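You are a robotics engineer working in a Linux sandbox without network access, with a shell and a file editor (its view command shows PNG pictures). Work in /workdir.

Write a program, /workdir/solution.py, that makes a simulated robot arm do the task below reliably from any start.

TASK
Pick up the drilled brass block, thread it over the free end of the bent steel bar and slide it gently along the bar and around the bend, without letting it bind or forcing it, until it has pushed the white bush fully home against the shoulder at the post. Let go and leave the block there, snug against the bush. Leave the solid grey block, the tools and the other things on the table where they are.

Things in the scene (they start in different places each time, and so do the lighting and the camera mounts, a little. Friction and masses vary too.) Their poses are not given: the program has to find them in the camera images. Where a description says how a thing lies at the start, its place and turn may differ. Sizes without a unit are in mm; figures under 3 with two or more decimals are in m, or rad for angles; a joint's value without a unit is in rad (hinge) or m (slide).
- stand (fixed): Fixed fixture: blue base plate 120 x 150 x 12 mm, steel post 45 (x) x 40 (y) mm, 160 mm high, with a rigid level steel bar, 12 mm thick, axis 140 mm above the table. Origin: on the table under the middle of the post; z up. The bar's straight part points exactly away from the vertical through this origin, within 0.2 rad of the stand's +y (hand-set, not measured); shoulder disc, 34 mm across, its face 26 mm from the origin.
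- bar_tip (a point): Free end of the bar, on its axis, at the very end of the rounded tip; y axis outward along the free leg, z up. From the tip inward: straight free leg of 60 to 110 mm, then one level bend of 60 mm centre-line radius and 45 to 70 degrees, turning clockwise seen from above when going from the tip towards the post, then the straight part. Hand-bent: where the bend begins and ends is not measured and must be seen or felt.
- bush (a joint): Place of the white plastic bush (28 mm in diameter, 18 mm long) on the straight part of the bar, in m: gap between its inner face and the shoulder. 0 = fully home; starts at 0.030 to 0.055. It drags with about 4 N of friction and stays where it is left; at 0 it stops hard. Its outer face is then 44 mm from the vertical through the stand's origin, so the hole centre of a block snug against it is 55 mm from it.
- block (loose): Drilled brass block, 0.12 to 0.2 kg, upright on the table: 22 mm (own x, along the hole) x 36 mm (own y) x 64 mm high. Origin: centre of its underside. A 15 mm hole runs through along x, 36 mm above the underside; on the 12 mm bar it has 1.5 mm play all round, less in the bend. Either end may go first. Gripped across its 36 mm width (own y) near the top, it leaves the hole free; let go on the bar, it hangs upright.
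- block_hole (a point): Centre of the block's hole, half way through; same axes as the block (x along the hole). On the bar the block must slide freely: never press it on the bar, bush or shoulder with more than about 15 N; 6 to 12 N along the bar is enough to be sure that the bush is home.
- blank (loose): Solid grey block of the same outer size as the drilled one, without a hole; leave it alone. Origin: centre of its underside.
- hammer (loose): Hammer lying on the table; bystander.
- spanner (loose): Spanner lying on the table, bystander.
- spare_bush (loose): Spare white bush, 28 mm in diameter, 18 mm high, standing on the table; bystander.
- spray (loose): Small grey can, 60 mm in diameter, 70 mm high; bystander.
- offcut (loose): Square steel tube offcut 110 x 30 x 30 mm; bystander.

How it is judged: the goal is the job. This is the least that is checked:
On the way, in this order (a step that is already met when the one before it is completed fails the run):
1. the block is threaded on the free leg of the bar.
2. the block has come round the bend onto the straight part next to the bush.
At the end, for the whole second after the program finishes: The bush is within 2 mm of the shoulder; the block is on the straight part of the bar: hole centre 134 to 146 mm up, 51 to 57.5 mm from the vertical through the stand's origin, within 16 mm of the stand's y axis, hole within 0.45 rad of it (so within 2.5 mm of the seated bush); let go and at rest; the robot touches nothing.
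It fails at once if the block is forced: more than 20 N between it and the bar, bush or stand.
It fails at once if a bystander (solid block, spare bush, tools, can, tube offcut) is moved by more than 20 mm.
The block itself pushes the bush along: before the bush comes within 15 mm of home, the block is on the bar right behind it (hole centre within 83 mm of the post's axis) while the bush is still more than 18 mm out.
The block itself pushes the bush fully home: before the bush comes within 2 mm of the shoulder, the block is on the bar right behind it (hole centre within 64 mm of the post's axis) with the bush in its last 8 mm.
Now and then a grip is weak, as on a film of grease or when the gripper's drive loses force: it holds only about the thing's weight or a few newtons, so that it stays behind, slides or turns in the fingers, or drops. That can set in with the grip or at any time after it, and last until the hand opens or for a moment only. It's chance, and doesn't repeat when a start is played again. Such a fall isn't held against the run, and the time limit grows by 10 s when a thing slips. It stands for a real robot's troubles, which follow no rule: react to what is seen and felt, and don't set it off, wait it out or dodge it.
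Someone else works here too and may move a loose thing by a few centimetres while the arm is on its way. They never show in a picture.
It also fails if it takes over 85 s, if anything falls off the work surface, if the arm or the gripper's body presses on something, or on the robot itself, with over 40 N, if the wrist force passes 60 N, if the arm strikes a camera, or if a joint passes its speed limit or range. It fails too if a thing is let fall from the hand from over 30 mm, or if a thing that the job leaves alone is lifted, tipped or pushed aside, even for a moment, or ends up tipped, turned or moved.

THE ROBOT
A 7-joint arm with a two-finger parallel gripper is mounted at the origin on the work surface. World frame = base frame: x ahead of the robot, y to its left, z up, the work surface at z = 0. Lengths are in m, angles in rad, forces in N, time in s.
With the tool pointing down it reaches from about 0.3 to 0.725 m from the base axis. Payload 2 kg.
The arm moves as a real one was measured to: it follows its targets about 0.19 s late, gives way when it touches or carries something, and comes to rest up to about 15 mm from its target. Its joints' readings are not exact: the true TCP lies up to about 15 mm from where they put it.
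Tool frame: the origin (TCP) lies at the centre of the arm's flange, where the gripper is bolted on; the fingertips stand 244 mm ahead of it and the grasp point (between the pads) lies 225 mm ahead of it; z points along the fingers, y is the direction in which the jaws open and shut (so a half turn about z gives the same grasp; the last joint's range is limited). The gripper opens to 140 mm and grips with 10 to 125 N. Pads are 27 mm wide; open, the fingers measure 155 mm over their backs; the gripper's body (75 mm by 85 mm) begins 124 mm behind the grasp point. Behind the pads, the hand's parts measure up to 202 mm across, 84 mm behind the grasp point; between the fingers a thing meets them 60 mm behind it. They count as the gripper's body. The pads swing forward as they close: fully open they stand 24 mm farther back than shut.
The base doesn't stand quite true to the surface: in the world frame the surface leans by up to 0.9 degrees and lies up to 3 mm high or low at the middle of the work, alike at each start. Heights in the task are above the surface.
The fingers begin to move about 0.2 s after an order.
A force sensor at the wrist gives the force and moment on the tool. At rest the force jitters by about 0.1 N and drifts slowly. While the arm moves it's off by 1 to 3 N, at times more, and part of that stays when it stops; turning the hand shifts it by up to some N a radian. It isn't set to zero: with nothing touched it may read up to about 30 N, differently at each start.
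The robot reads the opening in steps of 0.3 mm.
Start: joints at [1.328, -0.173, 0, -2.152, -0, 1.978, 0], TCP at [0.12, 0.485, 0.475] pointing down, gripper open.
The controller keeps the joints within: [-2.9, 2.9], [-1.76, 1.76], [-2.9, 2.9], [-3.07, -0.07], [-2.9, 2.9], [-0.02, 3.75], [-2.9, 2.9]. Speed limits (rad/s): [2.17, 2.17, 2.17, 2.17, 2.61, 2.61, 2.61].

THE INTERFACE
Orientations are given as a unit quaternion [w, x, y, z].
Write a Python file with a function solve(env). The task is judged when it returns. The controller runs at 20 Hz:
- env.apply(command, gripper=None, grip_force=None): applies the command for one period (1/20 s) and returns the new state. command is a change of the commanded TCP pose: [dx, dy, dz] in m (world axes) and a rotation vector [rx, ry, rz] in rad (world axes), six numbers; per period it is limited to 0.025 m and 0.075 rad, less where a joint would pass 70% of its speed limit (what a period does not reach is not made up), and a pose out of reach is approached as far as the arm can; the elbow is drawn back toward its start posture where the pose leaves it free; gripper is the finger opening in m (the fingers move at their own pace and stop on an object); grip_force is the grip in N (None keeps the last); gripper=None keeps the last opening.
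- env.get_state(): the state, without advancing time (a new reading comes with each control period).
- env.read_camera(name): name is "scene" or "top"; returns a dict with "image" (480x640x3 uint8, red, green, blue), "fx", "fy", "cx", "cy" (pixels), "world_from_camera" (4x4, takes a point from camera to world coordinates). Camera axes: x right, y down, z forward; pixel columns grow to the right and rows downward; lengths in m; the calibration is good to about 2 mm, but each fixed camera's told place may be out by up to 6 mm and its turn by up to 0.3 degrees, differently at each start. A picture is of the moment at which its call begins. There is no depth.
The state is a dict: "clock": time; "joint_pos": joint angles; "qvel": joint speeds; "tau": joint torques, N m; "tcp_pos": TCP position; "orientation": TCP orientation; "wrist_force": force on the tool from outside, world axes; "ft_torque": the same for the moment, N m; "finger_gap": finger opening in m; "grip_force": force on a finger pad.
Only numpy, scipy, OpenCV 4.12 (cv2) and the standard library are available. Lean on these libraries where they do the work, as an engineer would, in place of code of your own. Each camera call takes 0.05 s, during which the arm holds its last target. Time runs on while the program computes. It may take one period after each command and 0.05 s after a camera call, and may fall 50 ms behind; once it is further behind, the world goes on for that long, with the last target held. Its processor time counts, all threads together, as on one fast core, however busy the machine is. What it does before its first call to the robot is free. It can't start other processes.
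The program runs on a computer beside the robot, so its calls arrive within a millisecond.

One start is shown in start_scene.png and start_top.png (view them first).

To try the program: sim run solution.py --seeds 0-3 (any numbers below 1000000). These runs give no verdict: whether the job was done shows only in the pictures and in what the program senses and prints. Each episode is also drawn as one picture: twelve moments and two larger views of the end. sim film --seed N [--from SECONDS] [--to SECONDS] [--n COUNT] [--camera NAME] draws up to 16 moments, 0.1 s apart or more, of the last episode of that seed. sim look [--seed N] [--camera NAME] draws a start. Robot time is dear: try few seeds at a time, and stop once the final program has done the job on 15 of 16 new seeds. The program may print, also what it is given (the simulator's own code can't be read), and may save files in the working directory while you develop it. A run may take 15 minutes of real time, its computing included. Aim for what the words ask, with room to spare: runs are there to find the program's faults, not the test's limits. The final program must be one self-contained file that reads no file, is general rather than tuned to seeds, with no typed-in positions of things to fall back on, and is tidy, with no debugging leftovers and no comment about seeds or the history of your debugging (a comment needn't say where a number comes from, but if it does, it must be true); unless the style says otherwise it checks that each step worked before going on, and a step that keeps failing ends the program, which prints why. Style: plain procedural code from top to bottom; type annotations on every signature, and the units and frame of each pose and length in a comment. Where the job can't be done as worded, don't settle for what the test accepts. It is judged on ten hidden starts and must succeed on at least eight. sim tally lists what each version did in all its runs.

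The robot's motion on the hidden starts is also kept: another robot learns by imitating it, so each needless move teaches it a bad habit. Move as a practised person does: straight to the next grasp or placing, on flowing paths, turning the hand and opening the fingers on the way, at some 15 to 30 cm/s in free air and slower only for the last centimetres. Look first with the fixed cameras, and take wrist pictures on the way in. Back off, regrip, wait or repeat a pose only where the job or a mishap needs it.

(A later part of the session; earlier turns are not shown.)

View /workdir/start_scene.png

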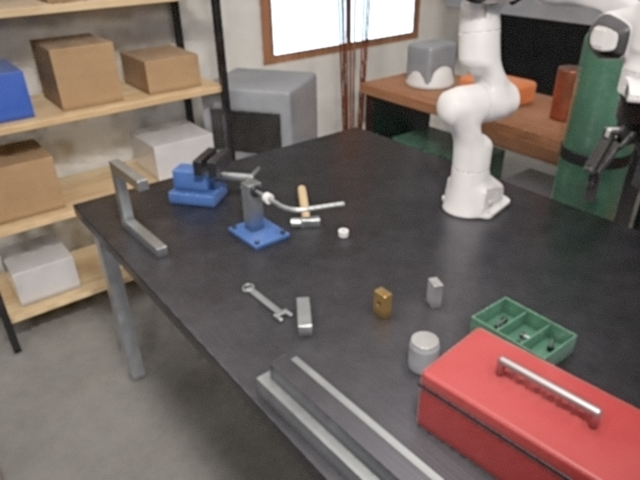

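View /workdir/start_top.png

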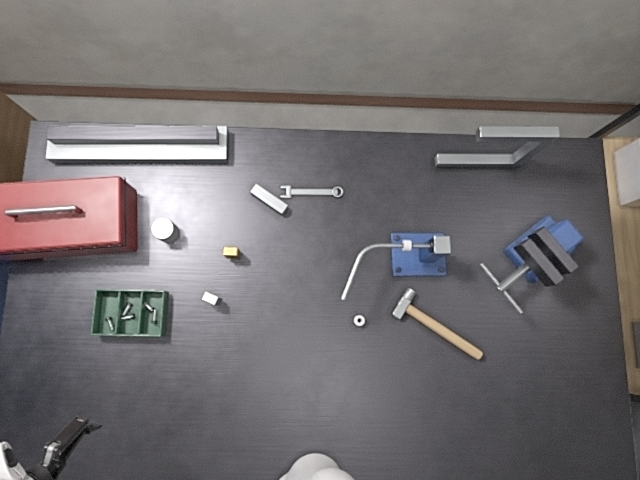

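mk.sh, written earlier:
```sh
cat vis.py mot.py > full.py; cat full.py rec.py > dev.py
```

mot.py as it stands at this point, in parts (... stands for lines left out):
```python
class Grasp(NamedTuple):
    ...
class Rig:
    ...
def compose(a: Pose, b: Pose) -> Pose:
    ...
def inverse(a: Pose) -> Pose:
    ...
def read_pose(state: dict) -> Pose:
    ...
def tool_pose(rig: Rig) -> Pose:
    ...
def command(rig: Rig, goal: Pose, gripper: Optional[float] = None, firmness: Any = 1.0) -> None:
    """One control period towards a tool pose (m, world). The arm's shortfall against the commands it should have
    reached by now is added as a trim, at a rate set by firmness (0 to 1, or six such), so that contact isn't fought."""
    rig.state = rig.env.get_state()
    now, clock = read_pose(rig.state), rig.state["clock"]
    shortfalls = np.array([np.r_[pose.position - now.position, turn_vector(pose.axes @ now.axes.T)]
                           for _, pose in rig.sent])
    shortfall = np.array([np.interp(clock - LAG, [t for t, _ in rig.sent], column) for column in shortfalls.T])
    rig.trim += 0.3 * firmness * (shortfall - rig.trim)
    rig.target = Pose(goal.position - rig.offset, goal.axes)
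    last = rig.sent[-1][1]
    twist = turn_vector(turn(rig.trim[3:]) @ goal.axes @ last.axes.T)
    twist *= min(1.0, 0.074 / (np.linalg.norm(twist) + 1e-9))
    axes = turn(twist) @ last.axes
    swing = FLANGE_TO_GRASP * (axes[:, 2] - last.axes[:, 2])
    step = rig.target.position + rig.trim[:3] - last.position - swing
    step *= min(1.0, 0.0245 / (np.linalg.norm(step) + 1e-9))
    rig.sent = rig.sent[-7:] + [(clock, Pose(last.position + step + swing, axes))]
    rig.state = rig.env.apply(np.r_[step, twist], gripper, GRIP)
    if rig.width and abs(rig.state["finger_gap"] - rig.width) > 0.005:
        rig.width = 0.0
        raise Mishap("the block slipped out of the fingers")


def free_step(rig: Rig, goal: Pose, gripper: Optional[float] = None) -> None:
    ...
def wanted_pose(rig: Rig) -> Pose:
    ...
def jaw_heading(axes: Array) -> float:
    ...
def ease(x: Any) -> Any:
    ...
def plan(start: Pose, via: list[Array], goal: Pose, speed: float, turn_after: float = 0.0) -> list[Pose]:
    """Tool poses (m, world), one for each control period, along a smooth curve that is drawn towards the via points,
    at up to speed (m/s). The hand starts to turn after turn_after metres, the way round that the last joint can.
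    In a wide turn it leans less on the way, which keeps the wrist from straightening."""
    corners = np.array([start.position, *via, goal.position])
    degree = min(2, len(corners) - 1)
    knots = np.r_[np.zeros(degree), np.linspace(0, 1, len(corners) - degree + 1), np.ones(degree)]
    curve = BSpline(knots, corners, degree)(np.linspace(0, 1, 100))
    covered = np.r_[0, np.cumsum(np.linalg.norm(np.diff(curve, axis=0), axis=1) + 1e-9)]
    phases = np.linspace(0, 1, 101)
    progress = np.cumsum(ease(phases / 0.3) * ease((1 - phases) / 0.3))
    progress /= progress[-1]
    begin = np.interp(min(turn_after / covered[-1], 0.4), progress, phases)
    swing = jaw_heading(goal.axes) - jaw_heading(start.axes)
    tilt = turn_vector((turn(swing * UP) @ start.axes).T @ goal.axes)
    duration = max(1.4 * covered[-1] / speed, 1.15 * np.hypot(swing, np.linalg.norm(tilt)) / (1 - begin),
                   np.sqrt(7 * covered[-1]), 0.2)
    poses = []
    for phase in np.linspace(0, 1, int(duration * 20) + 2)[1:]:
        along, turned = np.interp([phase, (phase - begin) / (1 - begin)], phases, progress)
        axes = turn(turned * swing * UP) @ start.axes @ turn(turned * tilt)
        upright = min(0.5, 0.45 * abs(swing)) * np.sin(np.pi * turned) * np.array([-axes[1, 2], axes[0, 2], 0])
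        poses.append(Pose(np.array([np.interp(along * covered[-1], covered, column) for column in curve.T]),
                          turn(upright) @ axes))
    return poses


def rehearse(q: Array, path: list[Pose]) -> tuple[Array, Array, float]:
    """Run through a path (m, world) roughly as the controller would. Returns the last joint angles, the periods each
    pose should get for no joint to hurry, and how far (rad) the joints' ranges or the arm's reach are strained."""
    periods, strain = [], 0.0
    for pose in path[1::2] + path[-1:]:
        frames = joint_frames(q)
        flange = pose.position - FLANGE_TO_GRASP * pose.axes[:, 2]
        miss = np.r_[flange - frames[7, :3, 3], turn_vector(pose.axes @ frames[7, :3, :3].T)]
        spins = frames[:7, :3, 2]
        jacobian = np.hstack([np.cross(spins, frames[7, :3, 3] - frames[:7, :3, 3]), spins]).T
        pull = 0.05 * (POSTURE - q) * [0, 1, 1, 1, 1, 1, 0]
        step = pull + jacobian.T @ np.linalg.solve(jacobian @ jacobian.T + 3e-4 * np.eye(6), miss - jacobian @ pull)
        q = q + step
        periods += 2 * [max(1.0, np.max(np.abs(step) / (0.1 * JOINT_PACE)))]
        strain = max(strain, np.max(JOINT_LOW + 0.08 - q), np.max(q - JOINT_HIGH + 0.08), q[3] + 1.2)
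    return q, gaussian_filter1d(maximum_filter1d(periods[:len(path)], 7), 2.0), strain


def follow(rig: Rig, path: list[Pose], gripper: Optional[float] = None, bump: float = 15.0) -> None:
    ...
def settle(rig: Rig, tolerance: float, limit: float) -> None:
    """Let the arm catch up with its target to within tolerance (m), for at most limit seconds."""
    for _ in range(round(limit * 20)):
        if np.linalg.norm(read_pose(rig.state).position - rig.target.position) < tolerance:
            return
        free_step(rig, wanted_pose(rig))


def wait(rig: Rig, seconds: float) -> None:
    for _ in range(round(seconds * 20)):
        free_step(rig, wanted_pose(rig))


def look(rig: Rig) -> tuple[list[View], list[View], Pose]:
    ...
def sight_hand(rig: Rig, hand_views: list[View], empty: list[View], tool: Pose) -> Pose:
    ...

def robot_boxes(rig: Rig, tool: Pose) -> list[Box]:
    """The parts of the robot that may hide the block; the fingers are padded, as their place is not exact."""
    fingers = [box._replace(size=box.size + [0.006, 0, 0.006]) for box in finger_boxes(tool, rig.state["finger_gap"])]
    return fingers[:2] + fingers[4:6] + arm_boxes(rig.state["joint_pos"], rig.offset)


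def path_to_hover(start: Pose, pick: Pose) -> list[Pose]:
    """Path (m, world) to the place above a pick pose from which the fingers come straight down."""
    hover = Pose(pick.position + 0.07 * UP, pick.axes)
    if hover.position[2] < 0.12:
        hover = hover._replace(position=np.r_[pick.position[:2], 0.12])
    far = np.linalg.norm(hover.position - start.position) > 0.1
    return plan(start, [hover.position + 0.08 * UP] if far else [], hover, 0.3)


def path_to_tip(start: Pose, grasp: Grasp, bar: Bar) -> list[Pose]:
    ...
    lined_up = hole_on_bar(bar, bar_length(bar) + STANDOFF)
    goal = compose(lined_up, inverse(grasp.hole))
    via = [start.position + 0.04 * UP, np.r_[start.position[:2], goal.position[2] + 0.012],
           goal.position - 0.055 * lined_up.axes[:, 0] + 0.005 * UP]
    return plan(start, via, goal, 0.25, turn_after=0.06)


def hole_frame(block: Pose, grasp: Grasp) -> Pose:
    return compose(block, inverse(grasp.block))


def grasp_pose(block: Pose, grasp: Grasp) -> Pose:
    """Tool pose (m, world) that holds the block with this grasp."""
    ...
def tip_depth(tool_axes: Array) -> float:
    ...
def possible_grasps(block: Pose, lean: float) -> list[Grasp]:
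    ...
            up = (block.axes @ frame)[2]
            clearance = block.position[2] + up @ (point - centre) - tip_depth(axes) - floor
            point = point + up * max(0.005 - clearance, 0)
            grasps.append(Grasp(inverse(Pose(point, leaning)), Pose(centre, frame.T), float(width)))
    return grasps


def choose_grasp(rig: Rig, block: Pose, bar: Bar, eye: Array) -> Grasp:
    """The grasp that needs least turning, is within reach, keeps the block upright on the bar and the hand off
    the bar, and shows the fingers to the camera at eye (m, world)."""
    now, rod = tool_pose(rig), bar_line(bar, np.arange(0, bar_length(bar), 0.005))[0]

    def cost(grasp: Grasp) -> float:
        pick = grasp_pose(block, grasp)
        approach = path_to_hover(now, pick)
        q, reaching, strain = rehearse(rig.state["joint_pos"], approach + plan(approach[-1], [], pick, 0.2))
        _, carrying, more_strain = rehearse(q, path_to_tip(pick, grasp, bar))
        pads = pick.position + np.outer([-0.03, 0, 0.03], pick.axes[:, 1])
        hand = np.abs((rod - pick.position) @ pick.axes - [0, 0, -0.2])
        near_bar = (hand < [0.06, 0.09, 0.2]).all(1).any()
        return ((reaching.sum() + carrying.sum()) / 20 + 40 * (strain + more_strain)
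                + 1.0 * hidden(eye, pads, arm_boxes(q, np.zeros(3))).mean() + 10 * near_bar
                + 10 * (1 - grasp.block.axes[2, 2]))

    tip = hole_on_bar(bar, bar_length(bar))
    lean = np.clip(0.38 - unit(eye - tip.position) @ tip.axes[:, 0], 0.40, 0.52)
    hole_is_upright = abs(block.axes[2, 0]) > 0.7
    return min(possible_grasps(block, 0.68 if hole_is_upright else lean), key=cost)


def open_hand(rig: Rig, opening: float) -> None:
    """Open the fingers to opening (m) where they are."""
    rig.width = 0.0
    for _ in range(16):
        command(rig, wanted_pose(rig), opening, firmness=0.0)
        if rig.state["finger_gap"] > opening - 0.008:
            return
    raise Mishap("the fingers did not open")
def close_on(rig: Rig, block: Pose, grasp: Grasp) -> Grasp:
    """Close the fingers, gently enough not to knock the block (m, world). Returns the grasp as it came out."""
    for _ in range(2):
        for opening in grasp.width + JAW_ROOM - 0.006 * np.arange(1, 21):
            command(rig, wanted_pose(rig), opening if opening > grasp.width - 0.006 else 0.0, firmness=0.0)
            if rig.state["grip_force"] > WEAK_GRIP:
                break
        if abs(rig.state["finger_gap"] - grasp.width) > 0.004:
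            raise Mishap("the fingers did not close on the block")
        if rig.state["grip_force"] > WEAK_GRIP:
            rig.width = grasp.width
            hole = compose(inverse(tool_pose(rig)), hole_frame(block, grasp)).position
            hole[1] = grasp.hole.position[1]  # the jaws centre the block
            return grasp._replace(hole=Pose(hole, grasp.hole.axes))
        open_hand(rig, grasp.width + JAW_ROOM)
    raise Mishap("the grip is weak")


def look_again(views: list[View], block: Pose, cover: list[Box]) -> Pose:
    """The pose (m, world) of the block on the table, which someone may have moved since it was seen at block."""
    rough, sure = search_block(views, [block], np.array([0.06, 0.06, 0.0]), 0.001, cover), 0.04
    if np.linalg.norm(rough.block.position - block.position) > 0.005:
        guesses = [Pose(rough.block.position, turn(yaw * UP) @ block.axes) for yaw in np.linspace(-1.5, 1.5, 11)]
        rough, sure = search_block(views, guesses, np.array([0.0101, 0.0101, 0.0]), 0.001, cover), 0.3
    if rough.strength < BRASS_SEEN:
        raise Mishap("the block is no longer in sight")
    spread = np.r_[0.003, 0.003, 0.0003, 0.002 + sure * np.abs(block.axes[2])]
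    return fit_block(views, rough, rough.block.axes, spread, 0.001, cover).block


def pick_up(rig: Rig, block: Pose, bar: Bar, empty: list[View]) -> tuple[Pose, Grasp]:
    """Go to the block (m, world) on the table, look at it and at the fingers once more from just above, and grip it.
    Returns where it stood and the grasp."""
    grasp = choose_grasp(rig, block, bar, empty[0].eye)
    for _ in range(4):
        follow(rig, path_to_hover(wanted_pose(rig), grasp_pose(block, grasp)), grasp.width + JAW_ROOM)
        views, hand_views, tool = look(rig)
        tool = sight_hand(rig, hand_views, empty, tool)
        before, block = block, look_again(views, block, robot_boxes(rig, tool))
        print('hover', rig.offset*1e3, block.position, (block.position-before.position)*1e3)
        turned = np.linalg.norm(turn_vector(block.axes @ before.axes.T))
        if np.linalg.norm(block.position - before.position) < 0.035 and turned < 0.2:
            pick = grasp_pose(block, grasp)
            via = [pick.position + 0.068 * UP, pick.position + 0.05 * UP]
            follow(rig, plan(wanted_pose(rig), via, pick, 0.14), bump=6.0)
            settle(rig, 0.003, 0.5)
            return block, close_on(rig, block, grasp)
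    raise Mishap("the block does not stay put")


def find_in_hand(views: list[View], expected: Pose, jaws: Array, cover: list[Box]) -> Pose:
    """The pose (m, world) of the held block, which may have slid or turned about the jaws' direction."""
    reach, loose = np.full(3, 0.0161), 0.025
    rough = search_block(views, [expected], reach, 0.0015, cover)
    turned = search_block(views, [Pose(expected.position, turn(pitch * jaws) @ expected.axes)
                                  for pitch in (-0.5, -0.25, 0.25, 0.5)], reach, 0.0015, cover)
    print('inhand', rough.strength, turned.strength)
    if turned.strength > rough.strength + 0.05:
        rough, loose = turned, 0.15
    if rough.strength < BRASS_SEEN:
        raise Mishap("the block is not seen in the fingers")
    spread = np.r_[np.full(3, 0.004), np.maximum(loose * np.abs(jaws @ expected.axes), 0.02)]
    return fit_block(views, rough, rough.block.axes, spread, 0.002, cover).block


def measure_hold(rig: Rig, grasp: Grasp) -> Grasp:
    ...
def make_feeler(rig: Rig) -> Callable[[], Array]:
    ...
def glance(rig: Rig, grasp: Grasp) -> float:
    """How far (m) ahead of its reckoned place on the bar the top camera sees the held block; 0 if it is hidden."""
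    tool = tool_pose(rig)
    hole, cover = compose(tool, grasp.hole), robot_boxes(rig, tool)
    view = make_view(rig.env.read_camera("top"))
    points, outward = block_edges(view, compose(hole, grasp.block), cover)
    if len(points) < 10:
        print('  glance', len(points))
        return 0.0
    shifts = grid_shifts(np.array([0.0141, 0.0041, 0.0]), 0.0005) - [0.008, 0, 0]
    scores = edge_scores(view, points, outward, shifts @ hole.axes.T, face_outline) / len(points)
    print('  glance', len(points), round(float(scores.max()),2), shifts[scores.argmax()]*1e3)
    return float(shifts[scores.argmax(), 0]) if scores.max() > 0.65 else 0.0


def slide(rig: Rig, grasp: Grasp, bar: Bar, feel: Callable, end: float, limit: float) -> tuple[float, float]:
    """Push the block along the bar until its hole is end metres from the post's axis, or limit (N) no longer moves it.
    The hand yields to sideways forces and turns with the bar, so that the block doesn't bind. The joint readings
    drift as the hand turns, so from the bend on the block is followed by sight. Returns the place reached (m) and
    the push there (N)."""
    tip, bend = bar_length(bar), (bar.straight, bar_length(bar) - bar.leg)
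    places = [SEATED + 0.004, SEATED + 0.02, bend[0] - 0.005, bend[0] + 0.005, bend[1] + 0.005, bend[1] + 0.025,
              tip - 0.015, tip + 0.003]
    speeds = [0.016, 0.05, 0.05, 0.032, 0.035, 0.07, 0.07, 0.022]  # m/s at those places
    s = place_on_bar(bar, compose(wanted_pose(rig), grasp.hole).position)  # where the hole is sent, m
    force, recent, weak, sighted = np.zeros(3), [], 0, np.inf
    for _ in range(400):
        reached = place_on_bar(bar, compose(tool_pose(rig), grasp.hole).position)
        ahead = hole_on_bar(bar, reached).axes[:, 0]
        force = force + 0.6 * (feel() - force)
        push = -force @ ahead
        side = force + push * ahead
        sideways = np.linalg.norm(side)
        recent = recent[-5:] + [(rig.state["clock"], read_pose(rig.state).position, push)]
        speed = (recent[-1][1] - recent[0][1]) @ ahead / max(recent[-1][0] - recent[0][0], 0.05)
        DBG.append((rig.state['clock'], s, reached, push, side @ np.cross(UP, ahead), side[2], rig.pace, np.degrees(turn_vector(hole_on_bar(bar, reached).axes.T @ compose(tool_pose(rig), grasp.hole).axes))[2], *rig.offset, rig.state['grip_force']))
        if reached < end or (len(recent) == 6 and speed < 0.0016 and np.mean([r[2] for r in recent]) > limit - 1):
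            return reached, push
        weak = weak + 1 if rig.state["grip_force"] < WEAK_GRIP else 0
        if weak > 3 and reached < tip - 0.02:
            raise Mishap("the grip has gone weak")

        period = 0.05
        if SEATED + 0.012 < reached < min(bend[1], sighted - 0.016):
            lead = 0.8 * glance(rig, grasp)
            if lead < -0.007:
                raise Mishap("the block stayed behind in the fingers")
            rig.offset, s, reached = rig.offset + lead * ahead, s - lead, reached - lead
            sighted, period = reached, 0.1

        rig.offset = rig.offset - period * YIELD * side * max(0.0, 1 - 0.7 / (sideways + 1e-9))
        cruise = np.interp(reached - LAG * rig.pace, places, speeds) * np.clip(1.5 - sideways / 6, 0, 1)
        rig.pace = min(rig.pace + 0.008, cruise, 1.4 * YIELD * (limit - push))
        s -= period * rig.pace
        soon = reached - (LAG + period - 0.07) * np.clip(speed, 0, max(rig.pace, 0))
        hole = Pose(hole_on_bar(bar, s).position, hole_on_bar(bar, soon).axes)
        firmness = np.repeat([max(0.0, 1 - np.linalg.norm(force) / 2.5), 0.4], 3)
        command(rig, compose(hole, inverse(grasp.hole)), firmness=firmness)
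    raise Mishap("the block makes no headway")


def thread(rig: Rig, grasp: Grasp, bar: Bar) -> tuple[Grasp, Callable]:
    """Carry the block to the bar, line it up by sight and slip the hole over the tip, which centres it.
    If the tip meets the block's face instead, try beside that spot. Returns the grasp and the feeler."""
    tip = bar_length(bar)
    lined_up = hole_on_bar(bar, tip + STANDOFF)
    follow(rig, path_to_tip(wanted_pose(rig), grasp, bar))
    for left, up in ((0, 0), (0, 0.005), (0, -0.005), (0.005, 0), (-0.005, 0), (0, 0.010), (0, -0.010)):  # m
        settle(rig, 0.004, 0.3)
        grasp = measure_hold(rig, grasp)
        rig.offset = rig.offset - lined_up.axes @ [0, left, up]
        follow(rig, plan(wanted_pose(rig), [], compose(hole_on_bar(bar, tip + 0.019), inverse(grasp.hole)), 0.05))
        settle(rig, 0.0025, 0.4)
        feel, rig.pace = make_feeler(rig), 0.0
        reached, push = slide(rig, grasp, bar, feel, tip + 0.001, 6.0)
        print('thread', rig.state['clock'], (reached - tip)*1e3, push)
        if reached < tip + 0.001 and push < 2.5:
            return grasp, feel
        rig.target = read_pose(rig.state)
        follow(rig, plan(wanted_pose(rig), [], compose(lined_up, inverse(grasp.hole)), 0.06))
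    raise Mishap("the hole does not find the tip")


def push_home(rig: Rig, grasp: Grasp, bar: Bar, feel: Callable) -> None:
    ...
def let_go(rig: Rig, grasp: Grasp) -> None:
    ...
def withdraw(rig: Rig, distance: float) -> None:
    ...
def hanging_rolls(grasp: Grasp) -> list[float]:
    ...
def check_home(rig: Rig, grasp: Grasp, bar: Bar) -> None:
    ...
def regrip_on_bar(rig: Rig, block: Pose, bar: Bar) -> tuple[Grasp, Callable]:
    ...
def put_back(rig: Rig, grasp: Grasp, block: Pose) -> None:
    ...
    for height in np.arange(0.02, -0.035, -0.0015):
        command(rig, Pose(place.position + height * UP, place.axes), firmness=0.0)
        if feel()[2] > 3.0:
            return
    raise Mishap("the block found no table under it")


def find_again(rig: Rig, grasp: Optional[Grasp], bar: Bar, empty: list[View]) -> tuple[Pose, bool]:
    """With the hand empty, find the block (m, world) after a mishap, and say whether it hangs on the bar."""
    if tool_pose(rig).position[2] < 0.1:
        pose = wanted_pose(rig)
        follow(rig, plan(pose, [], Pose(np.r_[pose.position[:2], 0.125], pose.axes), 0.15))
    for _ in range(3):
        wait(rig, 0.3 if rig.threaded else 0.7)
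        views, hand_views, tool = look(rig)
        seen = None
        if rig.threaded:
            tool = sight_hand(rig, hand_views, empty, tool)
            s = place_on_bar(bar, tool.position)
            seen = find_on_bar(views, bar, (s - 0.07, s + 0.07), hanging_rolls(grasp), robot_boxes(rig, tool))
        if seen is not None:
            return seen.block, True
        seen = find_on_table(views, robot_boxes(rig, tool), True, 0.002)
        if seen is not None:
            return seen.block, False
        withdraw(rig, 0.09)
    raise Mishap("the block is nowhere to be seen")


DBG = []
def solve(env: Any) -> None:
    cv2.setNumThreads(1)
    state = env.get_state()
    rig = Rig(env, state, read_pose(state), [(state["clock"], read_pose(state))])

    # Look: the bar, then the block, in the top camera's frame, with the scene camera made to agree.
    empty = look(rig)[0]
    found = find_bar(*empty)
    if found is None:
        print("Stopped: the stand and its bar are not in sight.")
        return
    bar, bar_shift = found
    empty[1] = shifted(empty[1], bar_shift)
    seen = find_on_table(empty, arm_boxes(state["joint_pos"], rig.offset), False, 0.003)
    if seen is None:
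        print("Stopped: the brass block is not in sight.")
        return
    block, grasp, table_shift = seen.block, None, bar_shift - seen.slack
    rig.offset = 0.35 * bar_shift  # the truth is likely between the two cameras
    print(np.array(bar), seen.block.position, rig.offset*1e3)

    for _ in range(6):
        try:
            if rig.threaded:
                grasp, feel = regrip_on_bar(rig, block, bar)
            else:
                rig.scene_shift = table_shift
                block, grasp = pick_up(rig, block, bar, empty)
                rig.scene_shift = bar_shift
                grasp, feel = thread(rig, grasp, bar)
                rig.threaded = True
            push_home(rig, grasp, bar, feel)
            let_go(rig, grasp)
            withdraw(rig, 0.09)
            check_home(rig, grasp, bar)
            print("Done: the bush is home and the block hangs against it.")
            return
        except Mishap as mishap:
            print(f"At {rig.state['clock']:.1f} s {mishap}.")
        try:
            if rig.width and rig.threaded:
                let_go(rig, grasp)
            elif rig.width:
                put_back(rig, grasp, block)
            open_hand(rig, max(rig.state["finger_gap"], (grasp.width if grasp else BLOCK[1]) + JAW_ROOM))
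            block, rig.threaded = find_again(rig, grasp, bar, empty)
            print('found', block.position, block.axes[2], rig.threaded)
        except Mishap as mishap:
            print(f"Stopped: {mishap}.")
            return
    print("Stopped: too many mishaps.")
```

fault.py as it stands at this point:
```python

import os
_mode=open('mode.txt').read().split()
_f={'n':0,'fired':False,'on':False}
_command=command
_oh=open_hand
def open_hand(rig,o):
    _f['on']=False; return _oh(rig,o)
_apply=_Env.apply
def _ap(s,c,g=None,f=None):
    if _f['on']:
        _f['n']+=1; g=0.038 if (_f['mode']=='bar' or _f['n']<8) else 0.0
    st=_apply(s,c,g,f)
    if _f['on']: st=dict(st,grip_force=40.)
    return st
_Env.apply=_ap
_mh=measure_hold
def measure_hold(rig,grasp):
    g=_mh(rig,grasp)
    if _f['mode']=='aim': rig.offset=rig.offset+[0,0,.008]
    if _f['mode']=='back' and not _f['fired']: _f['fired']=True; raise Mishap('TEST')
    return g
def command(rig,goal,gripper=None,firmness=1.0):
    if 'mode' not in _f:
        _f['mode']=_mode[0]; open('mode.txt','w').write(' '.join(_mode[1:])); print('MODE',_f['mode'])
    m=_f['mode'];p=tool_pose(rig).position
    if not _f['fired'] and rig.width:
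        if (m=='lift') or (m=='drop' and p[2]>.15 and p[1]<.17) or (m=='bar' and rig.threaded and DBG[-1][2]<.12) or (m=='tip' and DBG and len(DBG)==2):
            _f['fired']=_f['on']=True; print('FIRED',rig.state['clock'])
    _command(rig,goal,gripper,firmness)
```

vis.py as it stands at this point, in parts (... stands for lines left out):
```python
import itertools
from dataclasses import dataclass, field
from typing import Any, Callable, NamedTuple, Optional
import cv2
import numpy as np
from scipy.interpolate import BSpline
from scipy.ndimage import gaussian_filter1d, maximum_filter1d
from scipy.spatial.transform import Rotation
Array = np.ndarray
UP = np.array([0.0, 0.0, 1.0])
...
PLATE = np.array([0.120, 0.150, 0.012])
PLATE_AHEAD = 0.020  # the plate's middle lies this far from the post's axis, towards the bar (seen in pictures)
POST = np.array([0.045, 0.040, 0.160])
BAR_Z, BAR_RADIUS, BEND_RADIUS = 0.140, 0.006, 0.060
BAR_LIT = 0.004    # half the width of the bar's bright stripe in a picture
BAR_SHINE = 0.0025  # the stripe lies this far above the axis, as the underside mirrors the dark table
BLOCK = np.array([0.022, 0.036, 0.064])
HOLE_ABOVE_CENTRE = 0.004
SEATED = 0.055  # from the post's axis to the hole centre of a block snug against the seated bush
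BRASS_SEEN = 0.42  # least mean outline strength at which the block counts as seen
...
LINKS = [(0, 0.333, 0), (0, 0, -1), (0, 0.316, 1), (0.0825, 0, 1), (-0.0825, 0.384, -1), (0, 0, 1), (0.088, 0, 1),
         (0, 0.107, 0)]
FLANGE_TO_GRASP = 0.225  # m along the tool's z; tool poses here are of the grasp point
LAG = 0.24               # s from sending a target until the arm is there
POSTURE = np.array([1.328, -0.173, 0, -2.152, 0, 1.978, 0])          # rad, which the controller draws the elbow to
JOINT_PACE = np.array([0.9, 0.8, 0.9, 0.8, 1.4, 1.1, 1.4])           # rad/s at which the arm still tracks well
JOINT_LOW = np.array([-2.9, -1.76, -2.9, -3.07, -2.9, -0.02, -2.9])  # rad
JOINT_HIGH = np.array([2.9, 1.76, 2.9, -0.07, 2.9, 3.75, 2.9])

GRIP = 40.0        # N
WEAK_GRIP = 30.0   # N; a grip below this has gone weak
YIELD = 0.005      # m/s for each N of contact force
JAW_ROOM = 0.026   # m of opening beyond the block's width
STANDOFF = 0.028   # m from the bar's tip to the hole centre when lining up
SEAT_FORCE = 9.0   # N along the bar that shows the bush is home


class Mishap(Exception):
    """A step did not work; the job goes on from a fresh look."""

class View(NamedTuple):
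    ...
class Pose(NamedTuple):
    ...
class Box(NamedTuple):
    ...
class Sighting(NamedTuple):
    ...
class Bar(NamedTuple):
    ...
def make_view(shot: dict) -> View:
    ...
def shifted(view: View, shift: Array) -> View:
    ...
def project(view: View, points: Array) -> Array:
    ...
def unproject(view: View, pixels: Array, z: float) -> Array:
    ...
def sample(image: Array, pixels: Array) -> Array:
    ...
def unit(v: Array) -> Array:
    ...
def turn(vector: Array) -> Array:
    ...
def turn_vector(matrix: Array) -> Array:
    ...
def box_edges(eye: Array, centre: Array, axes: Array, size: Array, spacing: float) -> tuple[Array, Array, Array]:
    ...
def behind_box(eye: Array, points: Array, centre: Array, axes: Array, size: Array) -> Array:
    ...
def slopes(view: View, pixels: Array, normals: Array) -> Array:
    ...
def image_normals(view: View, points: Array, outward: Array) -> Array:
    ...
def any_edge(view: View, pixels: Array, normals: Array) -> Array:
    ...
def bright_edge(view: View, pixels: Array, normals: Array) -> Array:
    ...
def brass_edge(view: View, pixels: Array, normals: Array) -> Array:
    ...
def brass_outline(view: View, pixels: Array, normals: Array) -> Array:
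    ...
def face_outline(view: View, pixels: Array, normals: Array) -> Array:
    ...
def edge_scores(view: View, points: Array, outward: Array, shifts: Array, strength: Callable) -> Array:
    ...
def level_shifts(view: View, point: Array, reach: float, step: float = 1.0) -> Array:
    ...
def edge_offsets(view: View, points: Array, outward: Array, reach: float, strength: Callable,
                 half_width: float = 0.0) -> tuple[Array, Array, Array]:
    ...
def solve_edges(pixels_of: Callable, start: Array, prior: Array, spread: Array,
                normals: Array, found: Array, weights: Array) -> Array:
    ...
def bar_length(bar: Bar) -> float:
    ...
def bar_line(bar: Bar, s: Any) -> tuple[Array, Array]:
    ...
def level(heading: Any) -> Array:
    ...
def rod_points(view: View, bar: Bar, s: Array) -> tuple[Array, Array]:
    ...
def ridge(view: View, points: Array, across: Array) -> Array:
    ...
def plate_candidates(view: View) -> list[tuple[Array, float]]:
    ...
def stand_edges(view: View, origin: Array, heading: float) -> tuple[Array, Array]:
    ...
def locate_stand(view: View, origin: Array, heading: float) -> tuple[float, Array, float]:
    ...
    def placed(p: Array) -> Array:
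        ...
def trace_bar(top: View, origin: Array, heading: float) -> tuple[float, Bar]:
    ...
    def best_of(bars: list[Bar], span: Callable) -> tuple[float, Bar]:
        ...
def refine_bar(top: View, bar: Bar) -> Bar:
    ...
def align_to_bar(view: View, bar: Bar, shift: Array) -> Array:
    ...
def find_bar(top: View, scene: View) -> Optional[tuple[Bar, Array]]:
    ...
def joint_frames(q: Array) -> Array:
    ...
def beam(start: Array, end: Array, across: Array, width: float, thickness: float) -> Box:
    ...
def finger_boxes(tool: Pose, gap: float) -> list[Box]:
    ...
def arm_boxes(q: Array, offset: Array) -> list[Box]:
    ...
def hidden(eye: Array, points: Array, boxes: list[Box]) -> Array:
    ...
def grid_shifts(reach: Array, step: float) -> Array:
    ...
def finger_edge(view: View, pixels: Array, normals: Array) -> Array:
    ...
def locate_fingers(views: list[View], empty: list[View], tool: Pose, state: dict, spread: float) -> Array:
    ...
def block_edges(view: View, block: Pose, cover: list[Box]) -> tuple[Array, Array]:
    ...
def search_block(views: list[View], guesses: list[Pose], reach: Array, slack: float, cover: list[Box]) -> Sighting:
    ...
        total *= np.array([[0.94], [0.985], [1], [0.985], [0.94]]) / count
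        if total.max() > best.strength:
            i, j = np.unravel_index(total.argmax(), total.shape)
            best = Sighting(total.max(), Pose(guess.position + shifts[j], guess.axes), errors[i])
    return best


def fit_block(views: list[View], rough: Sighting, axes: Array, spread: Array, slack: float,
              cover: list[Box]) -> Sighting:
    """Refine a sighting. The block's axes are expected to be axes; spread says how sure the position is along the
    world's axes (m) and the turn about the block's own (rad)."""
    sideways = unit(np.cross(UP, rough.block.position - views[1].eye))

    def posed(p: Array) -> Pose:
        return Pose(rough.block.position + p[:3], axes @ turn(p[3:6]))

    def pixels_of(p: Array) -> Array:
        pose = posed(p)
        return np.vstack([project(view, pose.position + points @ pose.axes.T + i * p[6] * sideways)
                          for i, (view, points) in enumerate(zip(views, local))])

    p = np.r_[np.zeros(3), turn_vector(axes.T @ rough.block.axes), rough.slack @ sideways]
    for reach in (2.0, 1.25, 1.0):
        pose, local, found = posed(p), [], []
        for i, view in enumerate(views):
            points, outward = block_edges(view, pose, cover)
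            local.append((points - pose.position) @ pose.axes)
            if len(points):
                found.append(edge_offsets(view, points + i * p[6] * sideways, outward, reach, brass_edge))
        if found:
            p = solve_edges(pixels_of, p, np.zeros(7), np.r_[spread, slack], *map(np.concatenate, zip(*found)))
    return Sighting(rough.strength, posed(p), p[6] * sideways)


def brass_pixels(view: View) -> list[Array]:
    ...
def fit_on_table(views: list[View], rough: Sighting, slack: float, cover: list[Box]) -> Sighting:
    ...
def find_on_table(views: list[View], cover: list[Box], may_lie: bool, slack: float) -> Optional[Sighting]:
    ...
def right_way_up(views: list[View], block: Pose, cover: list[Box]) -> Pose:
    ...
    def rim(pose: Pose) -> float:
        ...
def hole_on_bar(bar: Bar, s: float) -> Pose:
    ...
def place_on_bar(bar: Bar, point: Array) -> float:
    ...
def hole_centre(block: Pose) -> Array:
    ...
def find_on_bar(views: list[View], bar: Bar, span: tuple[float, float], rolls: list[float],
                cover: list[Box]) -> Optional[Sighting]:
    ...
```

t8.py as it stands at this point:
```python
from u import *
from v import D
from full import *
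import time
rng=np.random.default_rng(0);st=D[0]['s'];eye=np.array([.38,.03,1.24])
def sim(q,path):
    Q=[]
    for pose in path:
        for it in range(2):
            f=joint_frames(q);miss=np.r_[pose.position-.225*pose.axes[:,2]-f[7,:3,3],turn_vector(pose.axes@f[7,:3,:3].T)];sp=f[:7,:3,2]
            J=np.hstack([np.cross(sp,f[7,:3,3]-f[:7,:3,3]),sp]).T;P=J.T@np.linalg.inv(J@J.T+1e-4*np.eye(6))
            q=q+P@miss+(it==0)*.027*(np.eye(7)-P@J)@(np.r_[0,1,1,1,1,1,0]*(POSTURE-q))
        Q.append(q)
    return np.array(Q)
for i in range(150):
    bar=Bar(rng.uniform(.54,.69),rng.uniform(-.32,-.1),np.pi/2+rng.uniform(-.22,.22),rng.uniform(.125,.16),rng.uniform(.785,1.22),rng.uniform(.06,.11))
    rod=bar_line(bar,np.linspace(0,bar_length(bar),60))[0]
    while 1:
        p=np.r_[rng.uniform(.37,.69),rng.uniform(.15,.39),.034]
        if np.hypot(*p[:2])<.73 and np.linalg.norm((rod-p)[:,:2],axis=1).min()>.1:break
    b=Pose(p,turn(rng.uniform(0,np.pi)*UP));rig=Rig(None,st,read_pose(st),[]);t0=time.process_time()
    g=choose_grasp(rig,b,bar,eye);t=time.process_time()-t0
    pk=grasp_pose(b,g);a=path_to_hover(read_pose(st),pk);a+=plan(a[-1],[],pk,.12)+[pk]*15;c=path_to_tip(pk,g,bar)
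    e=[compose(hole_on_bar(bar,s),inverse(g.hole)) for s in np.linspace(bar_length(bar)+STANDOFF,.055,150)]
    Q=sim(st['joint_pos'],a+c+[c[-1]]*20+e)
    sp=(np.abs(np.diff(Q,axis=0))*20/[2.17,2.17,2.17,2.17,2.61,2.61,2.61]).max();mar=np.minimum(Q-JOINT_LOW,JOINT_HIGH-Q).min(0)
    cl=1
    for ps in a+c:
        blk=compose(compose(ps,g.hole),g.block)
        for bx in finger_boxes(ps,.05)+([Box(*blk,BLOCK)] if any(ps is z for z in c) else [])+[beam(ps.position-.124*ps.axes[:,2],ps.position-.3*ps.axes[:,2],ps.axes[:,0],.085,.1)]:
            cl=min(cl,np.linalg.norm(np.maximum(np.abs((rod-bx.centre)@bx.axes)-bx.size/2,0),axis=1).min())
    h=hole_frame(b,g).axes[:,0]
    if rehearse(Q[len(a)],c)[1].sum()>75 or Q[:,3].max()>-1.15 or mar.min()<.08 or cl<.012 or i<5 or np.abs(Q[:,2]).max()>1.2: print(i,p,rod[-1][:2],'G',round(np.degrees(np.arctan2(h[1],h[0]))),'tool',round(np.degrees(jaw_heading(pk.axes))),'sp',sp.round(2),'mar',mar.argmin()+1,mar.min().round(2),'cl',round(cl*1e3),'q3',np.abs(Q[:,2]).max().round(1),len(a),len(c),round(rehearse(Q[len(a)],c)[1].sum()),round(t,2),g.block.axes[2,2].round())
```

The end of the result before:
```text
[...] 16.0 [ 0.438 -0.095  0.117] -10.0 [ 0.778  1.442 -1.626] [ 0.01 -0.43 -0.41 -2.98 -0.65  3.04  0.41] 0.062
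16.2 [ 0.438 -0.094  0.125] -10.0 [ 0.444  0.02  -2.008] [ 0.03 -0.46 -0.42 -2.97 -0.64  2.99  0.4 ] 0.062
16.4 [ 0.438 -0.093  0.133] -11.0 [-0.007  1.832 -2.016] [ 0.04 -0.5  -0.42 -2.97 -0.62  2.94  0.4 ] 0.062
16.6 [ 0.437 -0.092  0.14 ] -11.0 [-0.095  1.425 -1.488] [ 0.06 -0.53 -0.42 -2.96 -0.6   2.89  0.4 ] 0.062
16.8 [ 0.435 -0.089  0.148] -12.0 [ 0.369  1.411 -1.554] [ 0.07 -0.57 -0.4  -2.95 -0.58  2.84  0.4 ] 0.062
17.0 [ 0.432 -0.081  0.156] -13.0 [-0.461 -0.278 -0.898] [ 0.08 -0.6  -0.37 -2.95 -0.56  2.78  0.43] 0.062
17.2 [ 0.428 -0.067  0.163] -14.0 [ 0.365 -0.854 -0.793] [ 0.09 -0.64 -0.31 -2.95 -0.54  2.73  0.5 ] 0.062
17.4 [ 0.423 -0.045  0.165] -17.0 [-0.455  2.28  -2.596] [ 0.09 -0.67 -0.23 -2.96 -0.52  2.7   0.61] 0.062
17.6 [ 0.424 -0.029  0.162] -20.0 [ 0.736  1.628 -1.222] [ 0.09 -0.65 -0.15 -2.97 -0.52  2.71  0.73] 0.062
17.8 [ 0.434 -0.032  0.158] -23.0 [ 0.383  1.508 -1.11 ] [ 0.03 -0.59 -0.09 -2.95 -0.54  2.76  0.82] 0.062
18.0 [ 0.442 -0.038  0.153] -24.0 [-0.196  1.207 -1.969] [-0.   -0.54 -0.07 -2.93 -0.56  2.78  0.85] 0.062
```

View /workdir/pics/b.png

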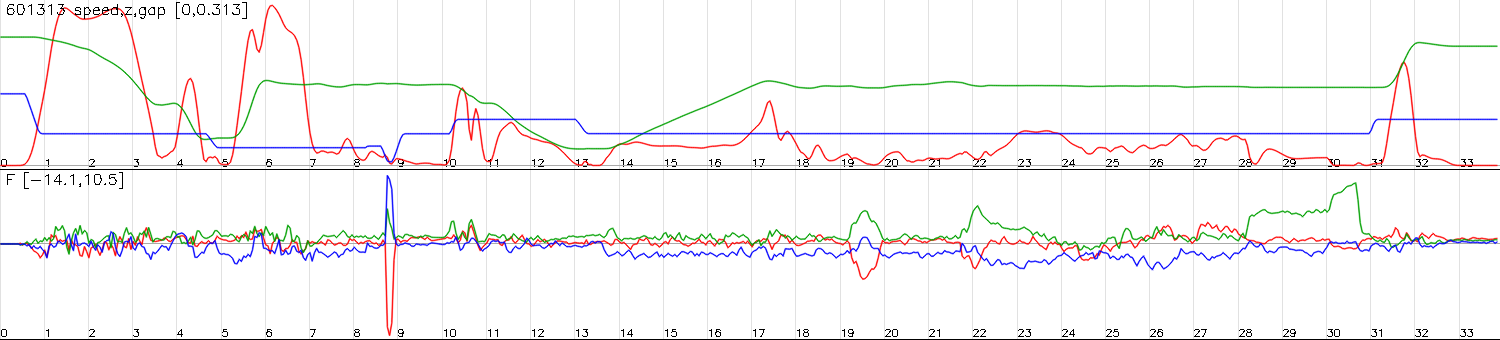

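```bash
cd /workdir; python3 - <<'E'
s=open('mot.py').read()
i=s.index("def path_to_hover");j=s.index("def hole_frame")
s=s[:i]+'''def bar_points(bar: Bar) -> Array:
    """Points (m, world) all along the bar's centre line."""
    return bar_line(bar, np.linspace(0, bar_length(bar), 60))[0]


def above(pick: Pose, bar: Bar, rise: float) -> Array:
    """The point (m, world) rise metres up the way to a pick pose: straight up, or near the bar along the hand."""
    near = np.linalg.norm((bar_points(bar) - pick.position)[:, :2], axis=1).min() < 0.05
    return pick.position + rise * (pick.axes[:, 2] / pick.axes[2, 2] if near else UP)


def path_to_hover(start: Pose, pick: Pose, bar: Bar) -> list[Pose]:
    """Path (m, world) to the place over a pick pose where the fingertips are clear of everything on the table."""
    rise = HOVER - pick.position[2]
    far = np.linalg.norm(above(pick, bar, rise) - start.position) > 0.1
    return plan(start, [above(pick, bar, rise + 0.08)] if far else [], Pose(above(pick, bar, rise), pick.axes), 0.3)


def path_down(start: Pose, pick: Pose, bar: Bar) -> list[Pose]:
    """Path (m, world) from the hover to a pick pose, making up any sideways miss first."""
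    rise = HOVER - pick.position[2]
    return plan(start, [above(pick, bar, rise - 0.002), above(pick, bar, rise - 0.02)], pick, 0.14)


def path_to_tip(start: Pose, grasp: Grasp, bar: Bar) -> list[Pose]:
    """Path (m, world) up over the things on the table and round to the front of the bar's tip."""
    lined_up = hole_on_bar(bar, bar_length(bar) + STANDOFF)
    goal = compose(lined_up, inverse(grasp.hole))
    via = [above(start, bar, 0.04), above(start, bar, goal.position[2] + 0.012 - start.position[2]),
           goal.position - 0.055 * lined_up.axes[:, 0] + 0.005 * UP]
    return plan(start, via, goal, 0.25, turn_after=0.06)


'''+s[j:]
i=s.index("def choose_grasp");j=s.index("def open_hand")
s=s[:i]+'''def choose_grasp(rig: Rig, block: Pose, bar: Bar, eye: Array) -> Grasp:
    """The quickest grasp of the block (m, world) that is well within reach, keeps the hand off the bar, holds the
    block upright if it can, and shows the fingers to the top camera at eye (m, world)."""
    now, rod = wanted_pose(rig), bar_points(bar)

    def cost(grasp: Grasp) -> float:  # s, with the drawbacks counted as time
        pick = grasp_pose(block, grasp)
        approach = path_to_hover(now, pick, bar)
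        approach += path_down(approach[-1], pick, bar)
        carry = path_to_tip(pick, grasp, bar)
        q, reaching, strain = rehearse(rig.state["joint_pos"], approach)
        _, carrying, more_strain = rehearse(q, carry)
        pads = pick.position + np.outer([-0.03, 0, 0.03], pick.axes[:, 1])
        hand = np.array([0.032, grasp.width / 2 + 0.05, 0.16])  # half sizes of a box round the hand, m, tool frame
        brushes = any((np.abs((rod - pose.position) @ pose.axes - [0, 0, -0.145]) < hand).all(1).any()
                      for pose in (approach + carry[:-8])[::3])
        return ((reaching.sum() + carrying.sum()) * PERIOD + 40 * (strain + more_strain) + 15 * brushes
                + 10 * (1 - grasp.block.axes[2, 2]) + hidden(eye, pads, arm_boxes(q, np.zeros(3))).mean())

    tip = hole_on_bar(bar, bar_length(bar))
    lean = np.clip(0.38 - unit(eye - tip.position) @ tip.axes[:, 0], 0.40, 0.52)  # rad, enough to be seen past
    lies_flat = abs(block.axes[2, 0]) > 0.7
    return min(possible_grasps(block, 0.68 if lies_flat else lean), key=cost)


'''+s[j:]
s=s.replace("command(rig, wanted_pose(rig), opening if opening > grasp.width - 0.006 else 0.0, firmness=0.0)","command(rig, wanted_pose(rig), max(opening, grasp.width - SQUEEZE), firmness=0.0)")
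s=s.replace('abs(rig.state["finger_gap"] - rig.width) > 0.005','abs(rig.state["finger_gap"] - rig.width) > 0.0045')
i=s.index("def look_again");j=s.index("def find_in_hand")
s=s[:i]+'''def look_again(views: list[View], block: Pose, cover: list[Box]) -> Pose:
    """The pose (m, world) of the block on the table, which someone may have moved since it was seen at block.
    The height of a fallen block, and which end is its top, are less sure, and are looked at afresh."""
    fallen = block.axes[2, 2] < 0.9
    rough, sure = search_block(views, [block], np.array([0.06, 0.06, 0.0041 * fallen]), 0.001, cover), 0.04
    if np.linalg.norm(rough.block.position - block.position) > 0.005:
        guesses = [Pose(rough.block.position, turn(yaw * UP) @ block.axes) for yaw in np.linspace(-1.5, 1.5, 11)]
        rough, sure = search_block(views, guesses, np.array([0.0101, 0.0101, 0.0]), 0.001, cover), 0.3
    if rough.strength < BRASS_SEEN:
        raise Mishap("the block is no longer in sight")
    spread = np.r_[0.003, 0.003, 0.002 if fallen else 0.0003, 0.002 + sure * np.abs(block.axes[2])]
    block = fit_block(views, rough, spread, 0.001, cover).block
    return right_way_up(views, block, cover) if fallen else block


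def pick_up(rig: Rig, block: Pose, bar: Bar, empty: list[View]) -> tuple[Pose, Grasp]:
    """Go to the block (m, world) on the table, look at it and at the fingers once more from just above, and grip it.
    Returns where it stood and the grasp."""
    for _ in range(4):
        grasp = choose_grasp(rig, block, bar, empty[0].eye)
        follow(rig, path_to_hover(wanted_pose(rig), grasp_pose(block, grasp), bar), grasp.width + JAW_ROOM)
        views, hand_views, tool = look(rig)
        tool = sight_hand(rig, hand_views, empty, tool)
        before, block = block, look_again(views, block, robot_boxes(rig, tool))
        print('hover', rig.offset*1e3, block.position, (block.position-before.position)*1e3)
        turned = np.trace(block.axes @ before.axes.T) < 1 + 2 * np.cos(0.2)
        if np.linalg.norm(block.position - before.position) < 0.04 and not turned:
            follow(rig, path_down(wanted_pose(rig), grasp_pose(block, grasp), bar), bump=7.0)
            settle(rig, 0.003, 0.5)
            return block, close_on(rig, block, grasp)
    raise Mishap("the block does not stay put")


'''+s[j:]
s=s.replace("fit_block(views, rough, rough.block.axes, ","fit_block(views, rough, ")
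s=s.replace("def thread(rig: Rig, grasp: Grasp, bar: Bar)","def thread(rig: Rig, grasp: Grasp, bar: Bar, fallen: bool)")
s=s.replace('''If the tip meets the block's face instead, try beside that spot. Returns the grasp and the feeler."""''','''If the tip meets the block's face instead, try beside that spot; for a block that had fallen over, first where
    the hole is if its ends were mistaken. Returns the grasp and the feeler."""''')
s=s.replace('''    for left, up in ((0, 0), (0, 0.005), (0, -0.005), (0.005, 0), (-0.005, 0), (0, 0.010), (0, -0.010)):  # m
''','''    aims = [(0, 0, 0), (0, 0, 0.005), (0, 0, -0.005), (0, 0.005, 0), (0, -0.005, 0)]  # m, hole frame
    if fallen:
        aims.insert(1, 2 * HOLE_ABOVE_CENTRE * grasp.block.axes[:, 2])
    for aim in aims:
''').replace("lined_up.axes @ [0, left, up]","lined_up.axes @ aim").replace("thread(rig, grasp, bar)","thread(rig, grasp, bar, fallen=block.axes[2, 2] < 0.9)")
s=s.replace("scores.max() > 0.65","scores.max() > 0.6")
i=s.index("def find_again");j=s.index("DBG = []")
s=s[:i]+'''def find_again(rig: Rig, rolls: list[float], bar: Bar, empty: list[View]) -> tuple[Pose, bool]:
    """With the hand empty, find the block (m, world) after a mishap, and say whether it hangs on the bar."""
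    pose = wanted_pose(rig)
    if pose.position[2] < 0.1:
        follow(rig, plan(pose, [], Pose(above(pose, bar, HOVER - pose.position[2]), pose.axes), 0.15))
    at_bar = np.linalg.norm(bar_points(bar) - tool_pose(rig).position, axis=1).min() < 0.045
    s = place_on_bar(bar, tool_pose(rig).position)
    for _ in range(3):
        wait(rig, 0.2 if rig.threaded else 0.7)
        views, hand_views, tool = look(rig)
        if at_bar or rig.threaded:
            tool = sight_hand(rig, hand_views, empty, tool)
        cover = robot_boxes(rig, tool)
        hanging = find_on_bar(views, bar, (s - 0.09, s + 0.07), rolls, cover) if at_bar or rig.threaded else None
        if hanging and hanging.strength > 0.65:
            return hanging.block, True
        resting = find_on_table(views, cover, True, 0.002)
        if hanging and (not resting or resting.strength < hanging.strength + 0.08):
            return hanging.block, True
        if at_bar or not resting:
            withdraw(rig, 0.07)
        if resting:
            return resting.block, False
    raise Mishap("the block is nowhere to be seen")


'''+s[j:]
s=s.replace("find_again(rig, grasp, bar, empty)","find_again(rig, hanging_rolls(grasp) if grasp else [0.0], bar, empty)")
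s=s.replace("round(limit * 20)","round(limit / PERIOD)").replace("round(seconds * 20)","round(seconds / PERIOD)").replace("int(duration * 20)","int(duration / PERIOD)").replace("period = 0.05","period = PERIOD").replace("sighted, period = reached, 0.1","sighted, period = reached, 2 * PERIOD").replace("(0.1 * JOINT_PACE)","(2 * PERIOD * JOINT_PACE)")
open('mot.py','w').write(s)
s=open('vis.py').read()
s=s.replace("STANDOFF =","SQUEEZE = 0.007    # m less than the block's width, so that empty fingers don't snap shut on the bar or the bush\nHOVER = 0.122      # m, height of the grasp point for the last look at the block\nSTANDOFF =").replace("LAG = ","PERIOD = 0.05            # s\nLAG = ")
s=s.replace("fit_block(views, rough, rough.block.axes, ","fit_block(views, rough, ")
i=s.index("def fit_block");j=s.index("    sideways = unit(np.cross(UP, rough")
s=s[:i]+'''def fit_block(views: list[View], rough: Sighting, spread: Array, slack: float, cover: list[Box]) -> Sighting:
    """Refine a sighting. spread says how sure its position is along the world's axes (m) and its turn about the
    block's own (rad); slack (m) is how far the scene camera may disagree sideways."""
'''+s[j:]
s=s.replace("rough.block.position + p[:3], axes @ turn","rough.block.position + p[:3], rough.block.axes @ turn").replace("np.r_[np.zeros(3), turn_vector(axes.T @ rough.block.axes), rough.slack @ sideways]","np.r_[np.zeros(6), rough.slack @ sideways]")
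open('vis.py','w').write(s)
s=open('t8.py').read()
s=s.replace("path_to_hover(read_pose(st),pk)","path_to_hover(read_pose(st),pk,bar)");open('t8.py','w').write(s)
s=open('fault.py').read()
s=s.replace("else 0.0","else 0.029").replace("_f['n']<8","_f['n']<(16 if _f['mode']=='lift' else 8)");open('fault.py','w').write(s)
E
sh mk.sh; python3 t8.py | tail -n +6;  cat dev.py fault.py > dev2.py; for x in "24 drop" "25 lift" "20 bar" "26 tip"; do set -- $x; echo $2 > mode.txt; sim run dev2.py --seeds $1 | grep -v -e glance -e inhand -e weak; done
```

```text
10 [0.418 0.383 0.034] [0.595 0.166] G -20 tool 160 sp 0.59 mar 4 0.73 cl 17 q3 0.3 68 39 39 0.05 1.0
21 [0.617 0.385 0.034] [0.583 0.048] G 106 tool 106 sp 0.77 mar 4 0.56 cl 17 q3 0.4 83 79 88 0.06 1.0
24 [0.648 0.302 0.034] [0.573 0.05 ] G 89 tool 89 sp 0.83 mar 4 0.49 cl 17 q3 0.5 87 67 78 0.06 1.0
35 [0.586 0.237 0.034] [0.578 0.127] G 59 tool 59 sp 0.86 mar 4 0.67 cl 8 q3 0.5 85 66 79 0.06 1.0
67 [0.61  0.31  0.034] [0.543 0.06 ] G 77 tool 77 sp 0.75 mar 4 0.5 cl 17 q3 0.5 84 66 76 0.06 1.0
111 [0.583 0.324 0.034] [ 0.425 -0.078] G -79 tool 101 sp 0.64 mar 4 0.07 cl 17 q3 0.4 81 60 73 0.06 1.0
113 [0.549 0.341 0.034] [0.55  0.105] G 79 tool 79 sp 0.76 mar 4 0.55 cl 17 q3 0.5 78 66 76 0.06 1.0
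128 [0.662 0.187 0.034] [0.461 0.074] G 47 tool -133 sp 0.39 mar 4 0.17 cl 17 q3 0.4 117 162 162 0.06 1.0
141 [0.481 0.29  0.034] [0.406 0.038] G -34 tool 146 sp 0.49 mar 4 0.05 cl 17 q3 0.3 74 43 46 0.05 1.0
seed 24: ran (32.87 s, 0.47 s of it while the program computed)
  peaks (forces smoothed over 0.04 s; joint_speed as a share of its limit): {'wrist_N': 8.45, 'joint_speed': 0.66}; upsets: ['block was moved 35 mm at 1.5 s']
  printed:
    key 269605
    [ 0.565 -0.303  1.61   0.147  0.815  0.102] [0.43  0.252 0.036] [-0.916  2.176  0.   ]
    MODE drop
    hover [-11.691   5.468  -2.844] [0.398 0.237 0.036] [-32.491 -15.04    0.042]
    FIRED 5.5333
    At 6.1 s the block slipped out of the fingers.
    found [ 0.342 -0.018  0.018] [0. 1. 0.] False
    hover [-16.008   0.064  -5.003] [ 0.341 -0.019  0.018] [-1.202 -0.748 -0.428]
    held [ 3.287  9.017 -4.486] [-0.022  0.106 -0.149]
    thread 18.4 10.216929515496354 6.343045640691236
    held [0.599 0.844 2.663] [ 0.044 -0.08   0.226]
    thread 21.2 -0.1830704845036668 0.2923749184389
    home 28.05 54.400000000000006 8.603783653121388
    gap -3.799999999999998 0.6513555338094523 0.1385907644787248
    Done: the bush is home and the block hangs against it.
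seed 24 drawn, picture: /workdir/pics/film_57_24.png
1 run
seed 25: ran (24.17 s, 0.42 s of it while the program computed)
  peaks (forces smoothed over 0.04 s; joint_speed as a share of its limit): {'wrist_N': 8.97, 'joint_speed': 0.39}
  printed:
    key 119018
    [ 0.542 -0.208  1.367  0.134  1.125  0.108] [0.646 0.143 0.034] [-0.554 -0.646  0.   ]
    MODE lift
    hover [-11.814   1.276  -1.017] [0.646 0.143 0.034] [ 0.018 -0.273  0.012]
    FIRED 4.825
    At 5.8 s the block slipped out of the fingers.
    found [0.648 0.145 0.034] [ 0. -0.  1.] False
    hover [-11.933   1.148  -0.842] [0.649 0.145 0.034] [ 0.502 -0.234  0.012]
    held [ 1.716 -2.018 -0.992] [0.004 0.271 0.228]
    thread 13.8667 0.3224642832682645 1.0557332782718203
    home 21.4667 52.6 8.580478713903634
    gap 0.0 0.7937177583283069 0.13825239059968708
    Done: the bush is home and the block hangs against it.
seed 25 drawn, picture: /workdir/pics/film_58_25.png
1 run
seed 20: ran (28.65 s, 0.25 s of it while the program computed)
  peaks (forces smoothed over 0.04 s; joint_speed as a share of its limit): {'wrist_N': 9.37, 'joint_speed': 0.42}; upsets: ['block was moved 26 mm at 1.7 s']
  printed:
    key 1555666
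    [ 0.567 -0.235  1.541  0.132  1.212  0.064] [0.481 0.241 0.033] [1.691 0.585 0.   ]
    MODE bar
    hover [-8.322 -1.031 -5.501] [0.459 0.256 0.033] [-21.746  15.115  -0.066]
    held [-0.792 -3.216  0.679] [ 0.209  0.691 -0.317]
    thread 8.85 0.6078528277112527 1.2867288177558585
    FIRED 12.5
    home 16.15 48.400000000000006 8.401848014070968
    gap 44.00000000000001 0.7296203725478229 0.13530631296869092
    At 17.5 s the block hangs 44 mm short of home.
    found [ 0.569 -0.131  0.134] [-0.    -0.025  1.   ] True
    found [ 0.57  -0.13   0.135] [-0.006  0.001  1.   ] True
    home 25.95 55.2 8.726462430885313
    gap 0.6000000000000033 0.776070495446523 0.13817999542048295
    Done: the bush is home and the block hangs against it.
seed 20 drawn, picture: /workdir/pics/film_59_20.png
1 run
seed 26: ran (41.1 s, 0.7 s of it while the program computed)
  peaks (forces smoothed over 0.04 s; joint_speed as a share of its limit): {'wrist_N': 9.33, 'joint_speed': 0.54}
  printed:
    key 790673
    [ 0.566 -0.33   1.712  0.145  0.866  0.09 ] [0.653 0.24  0.036] [-5.616 -3.701  0.   ]
    MODE tip
    hover [-14.894   3.71   -2.36 ] [0.653 0.24  0.036] [ 0.027  0.349 -0.002]
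    held [ 0.46  -0.062 -1.231] [0.044 0.12  0.181]
    FIRED 8.5583
    At 9.2 s the block slipped out of the fingers.
    found [ 0.469 -0.116  0.014] [-1.  0. -0.] False
    hover [-14.68    3.691  -4.474] [ 0.469 -0.117  0.014] [ 0.532 -1.132 -0.034]
    held [ 7.902 -6.176 -0.151] [ 0.292  0.289 -0.083]
    thread 29.5083 -0.41298175109588664 0.23271071326707293
    home 36.2583 54.800000000000004 8.745572404770515
    gap 0.4000000000000045 0.7945029160072064 0.137940581236234
    Done: the bush is home and the block hangs against it.
seed 26 drawn, picture: /workdir/pics/film_60_26.png
1 run
```

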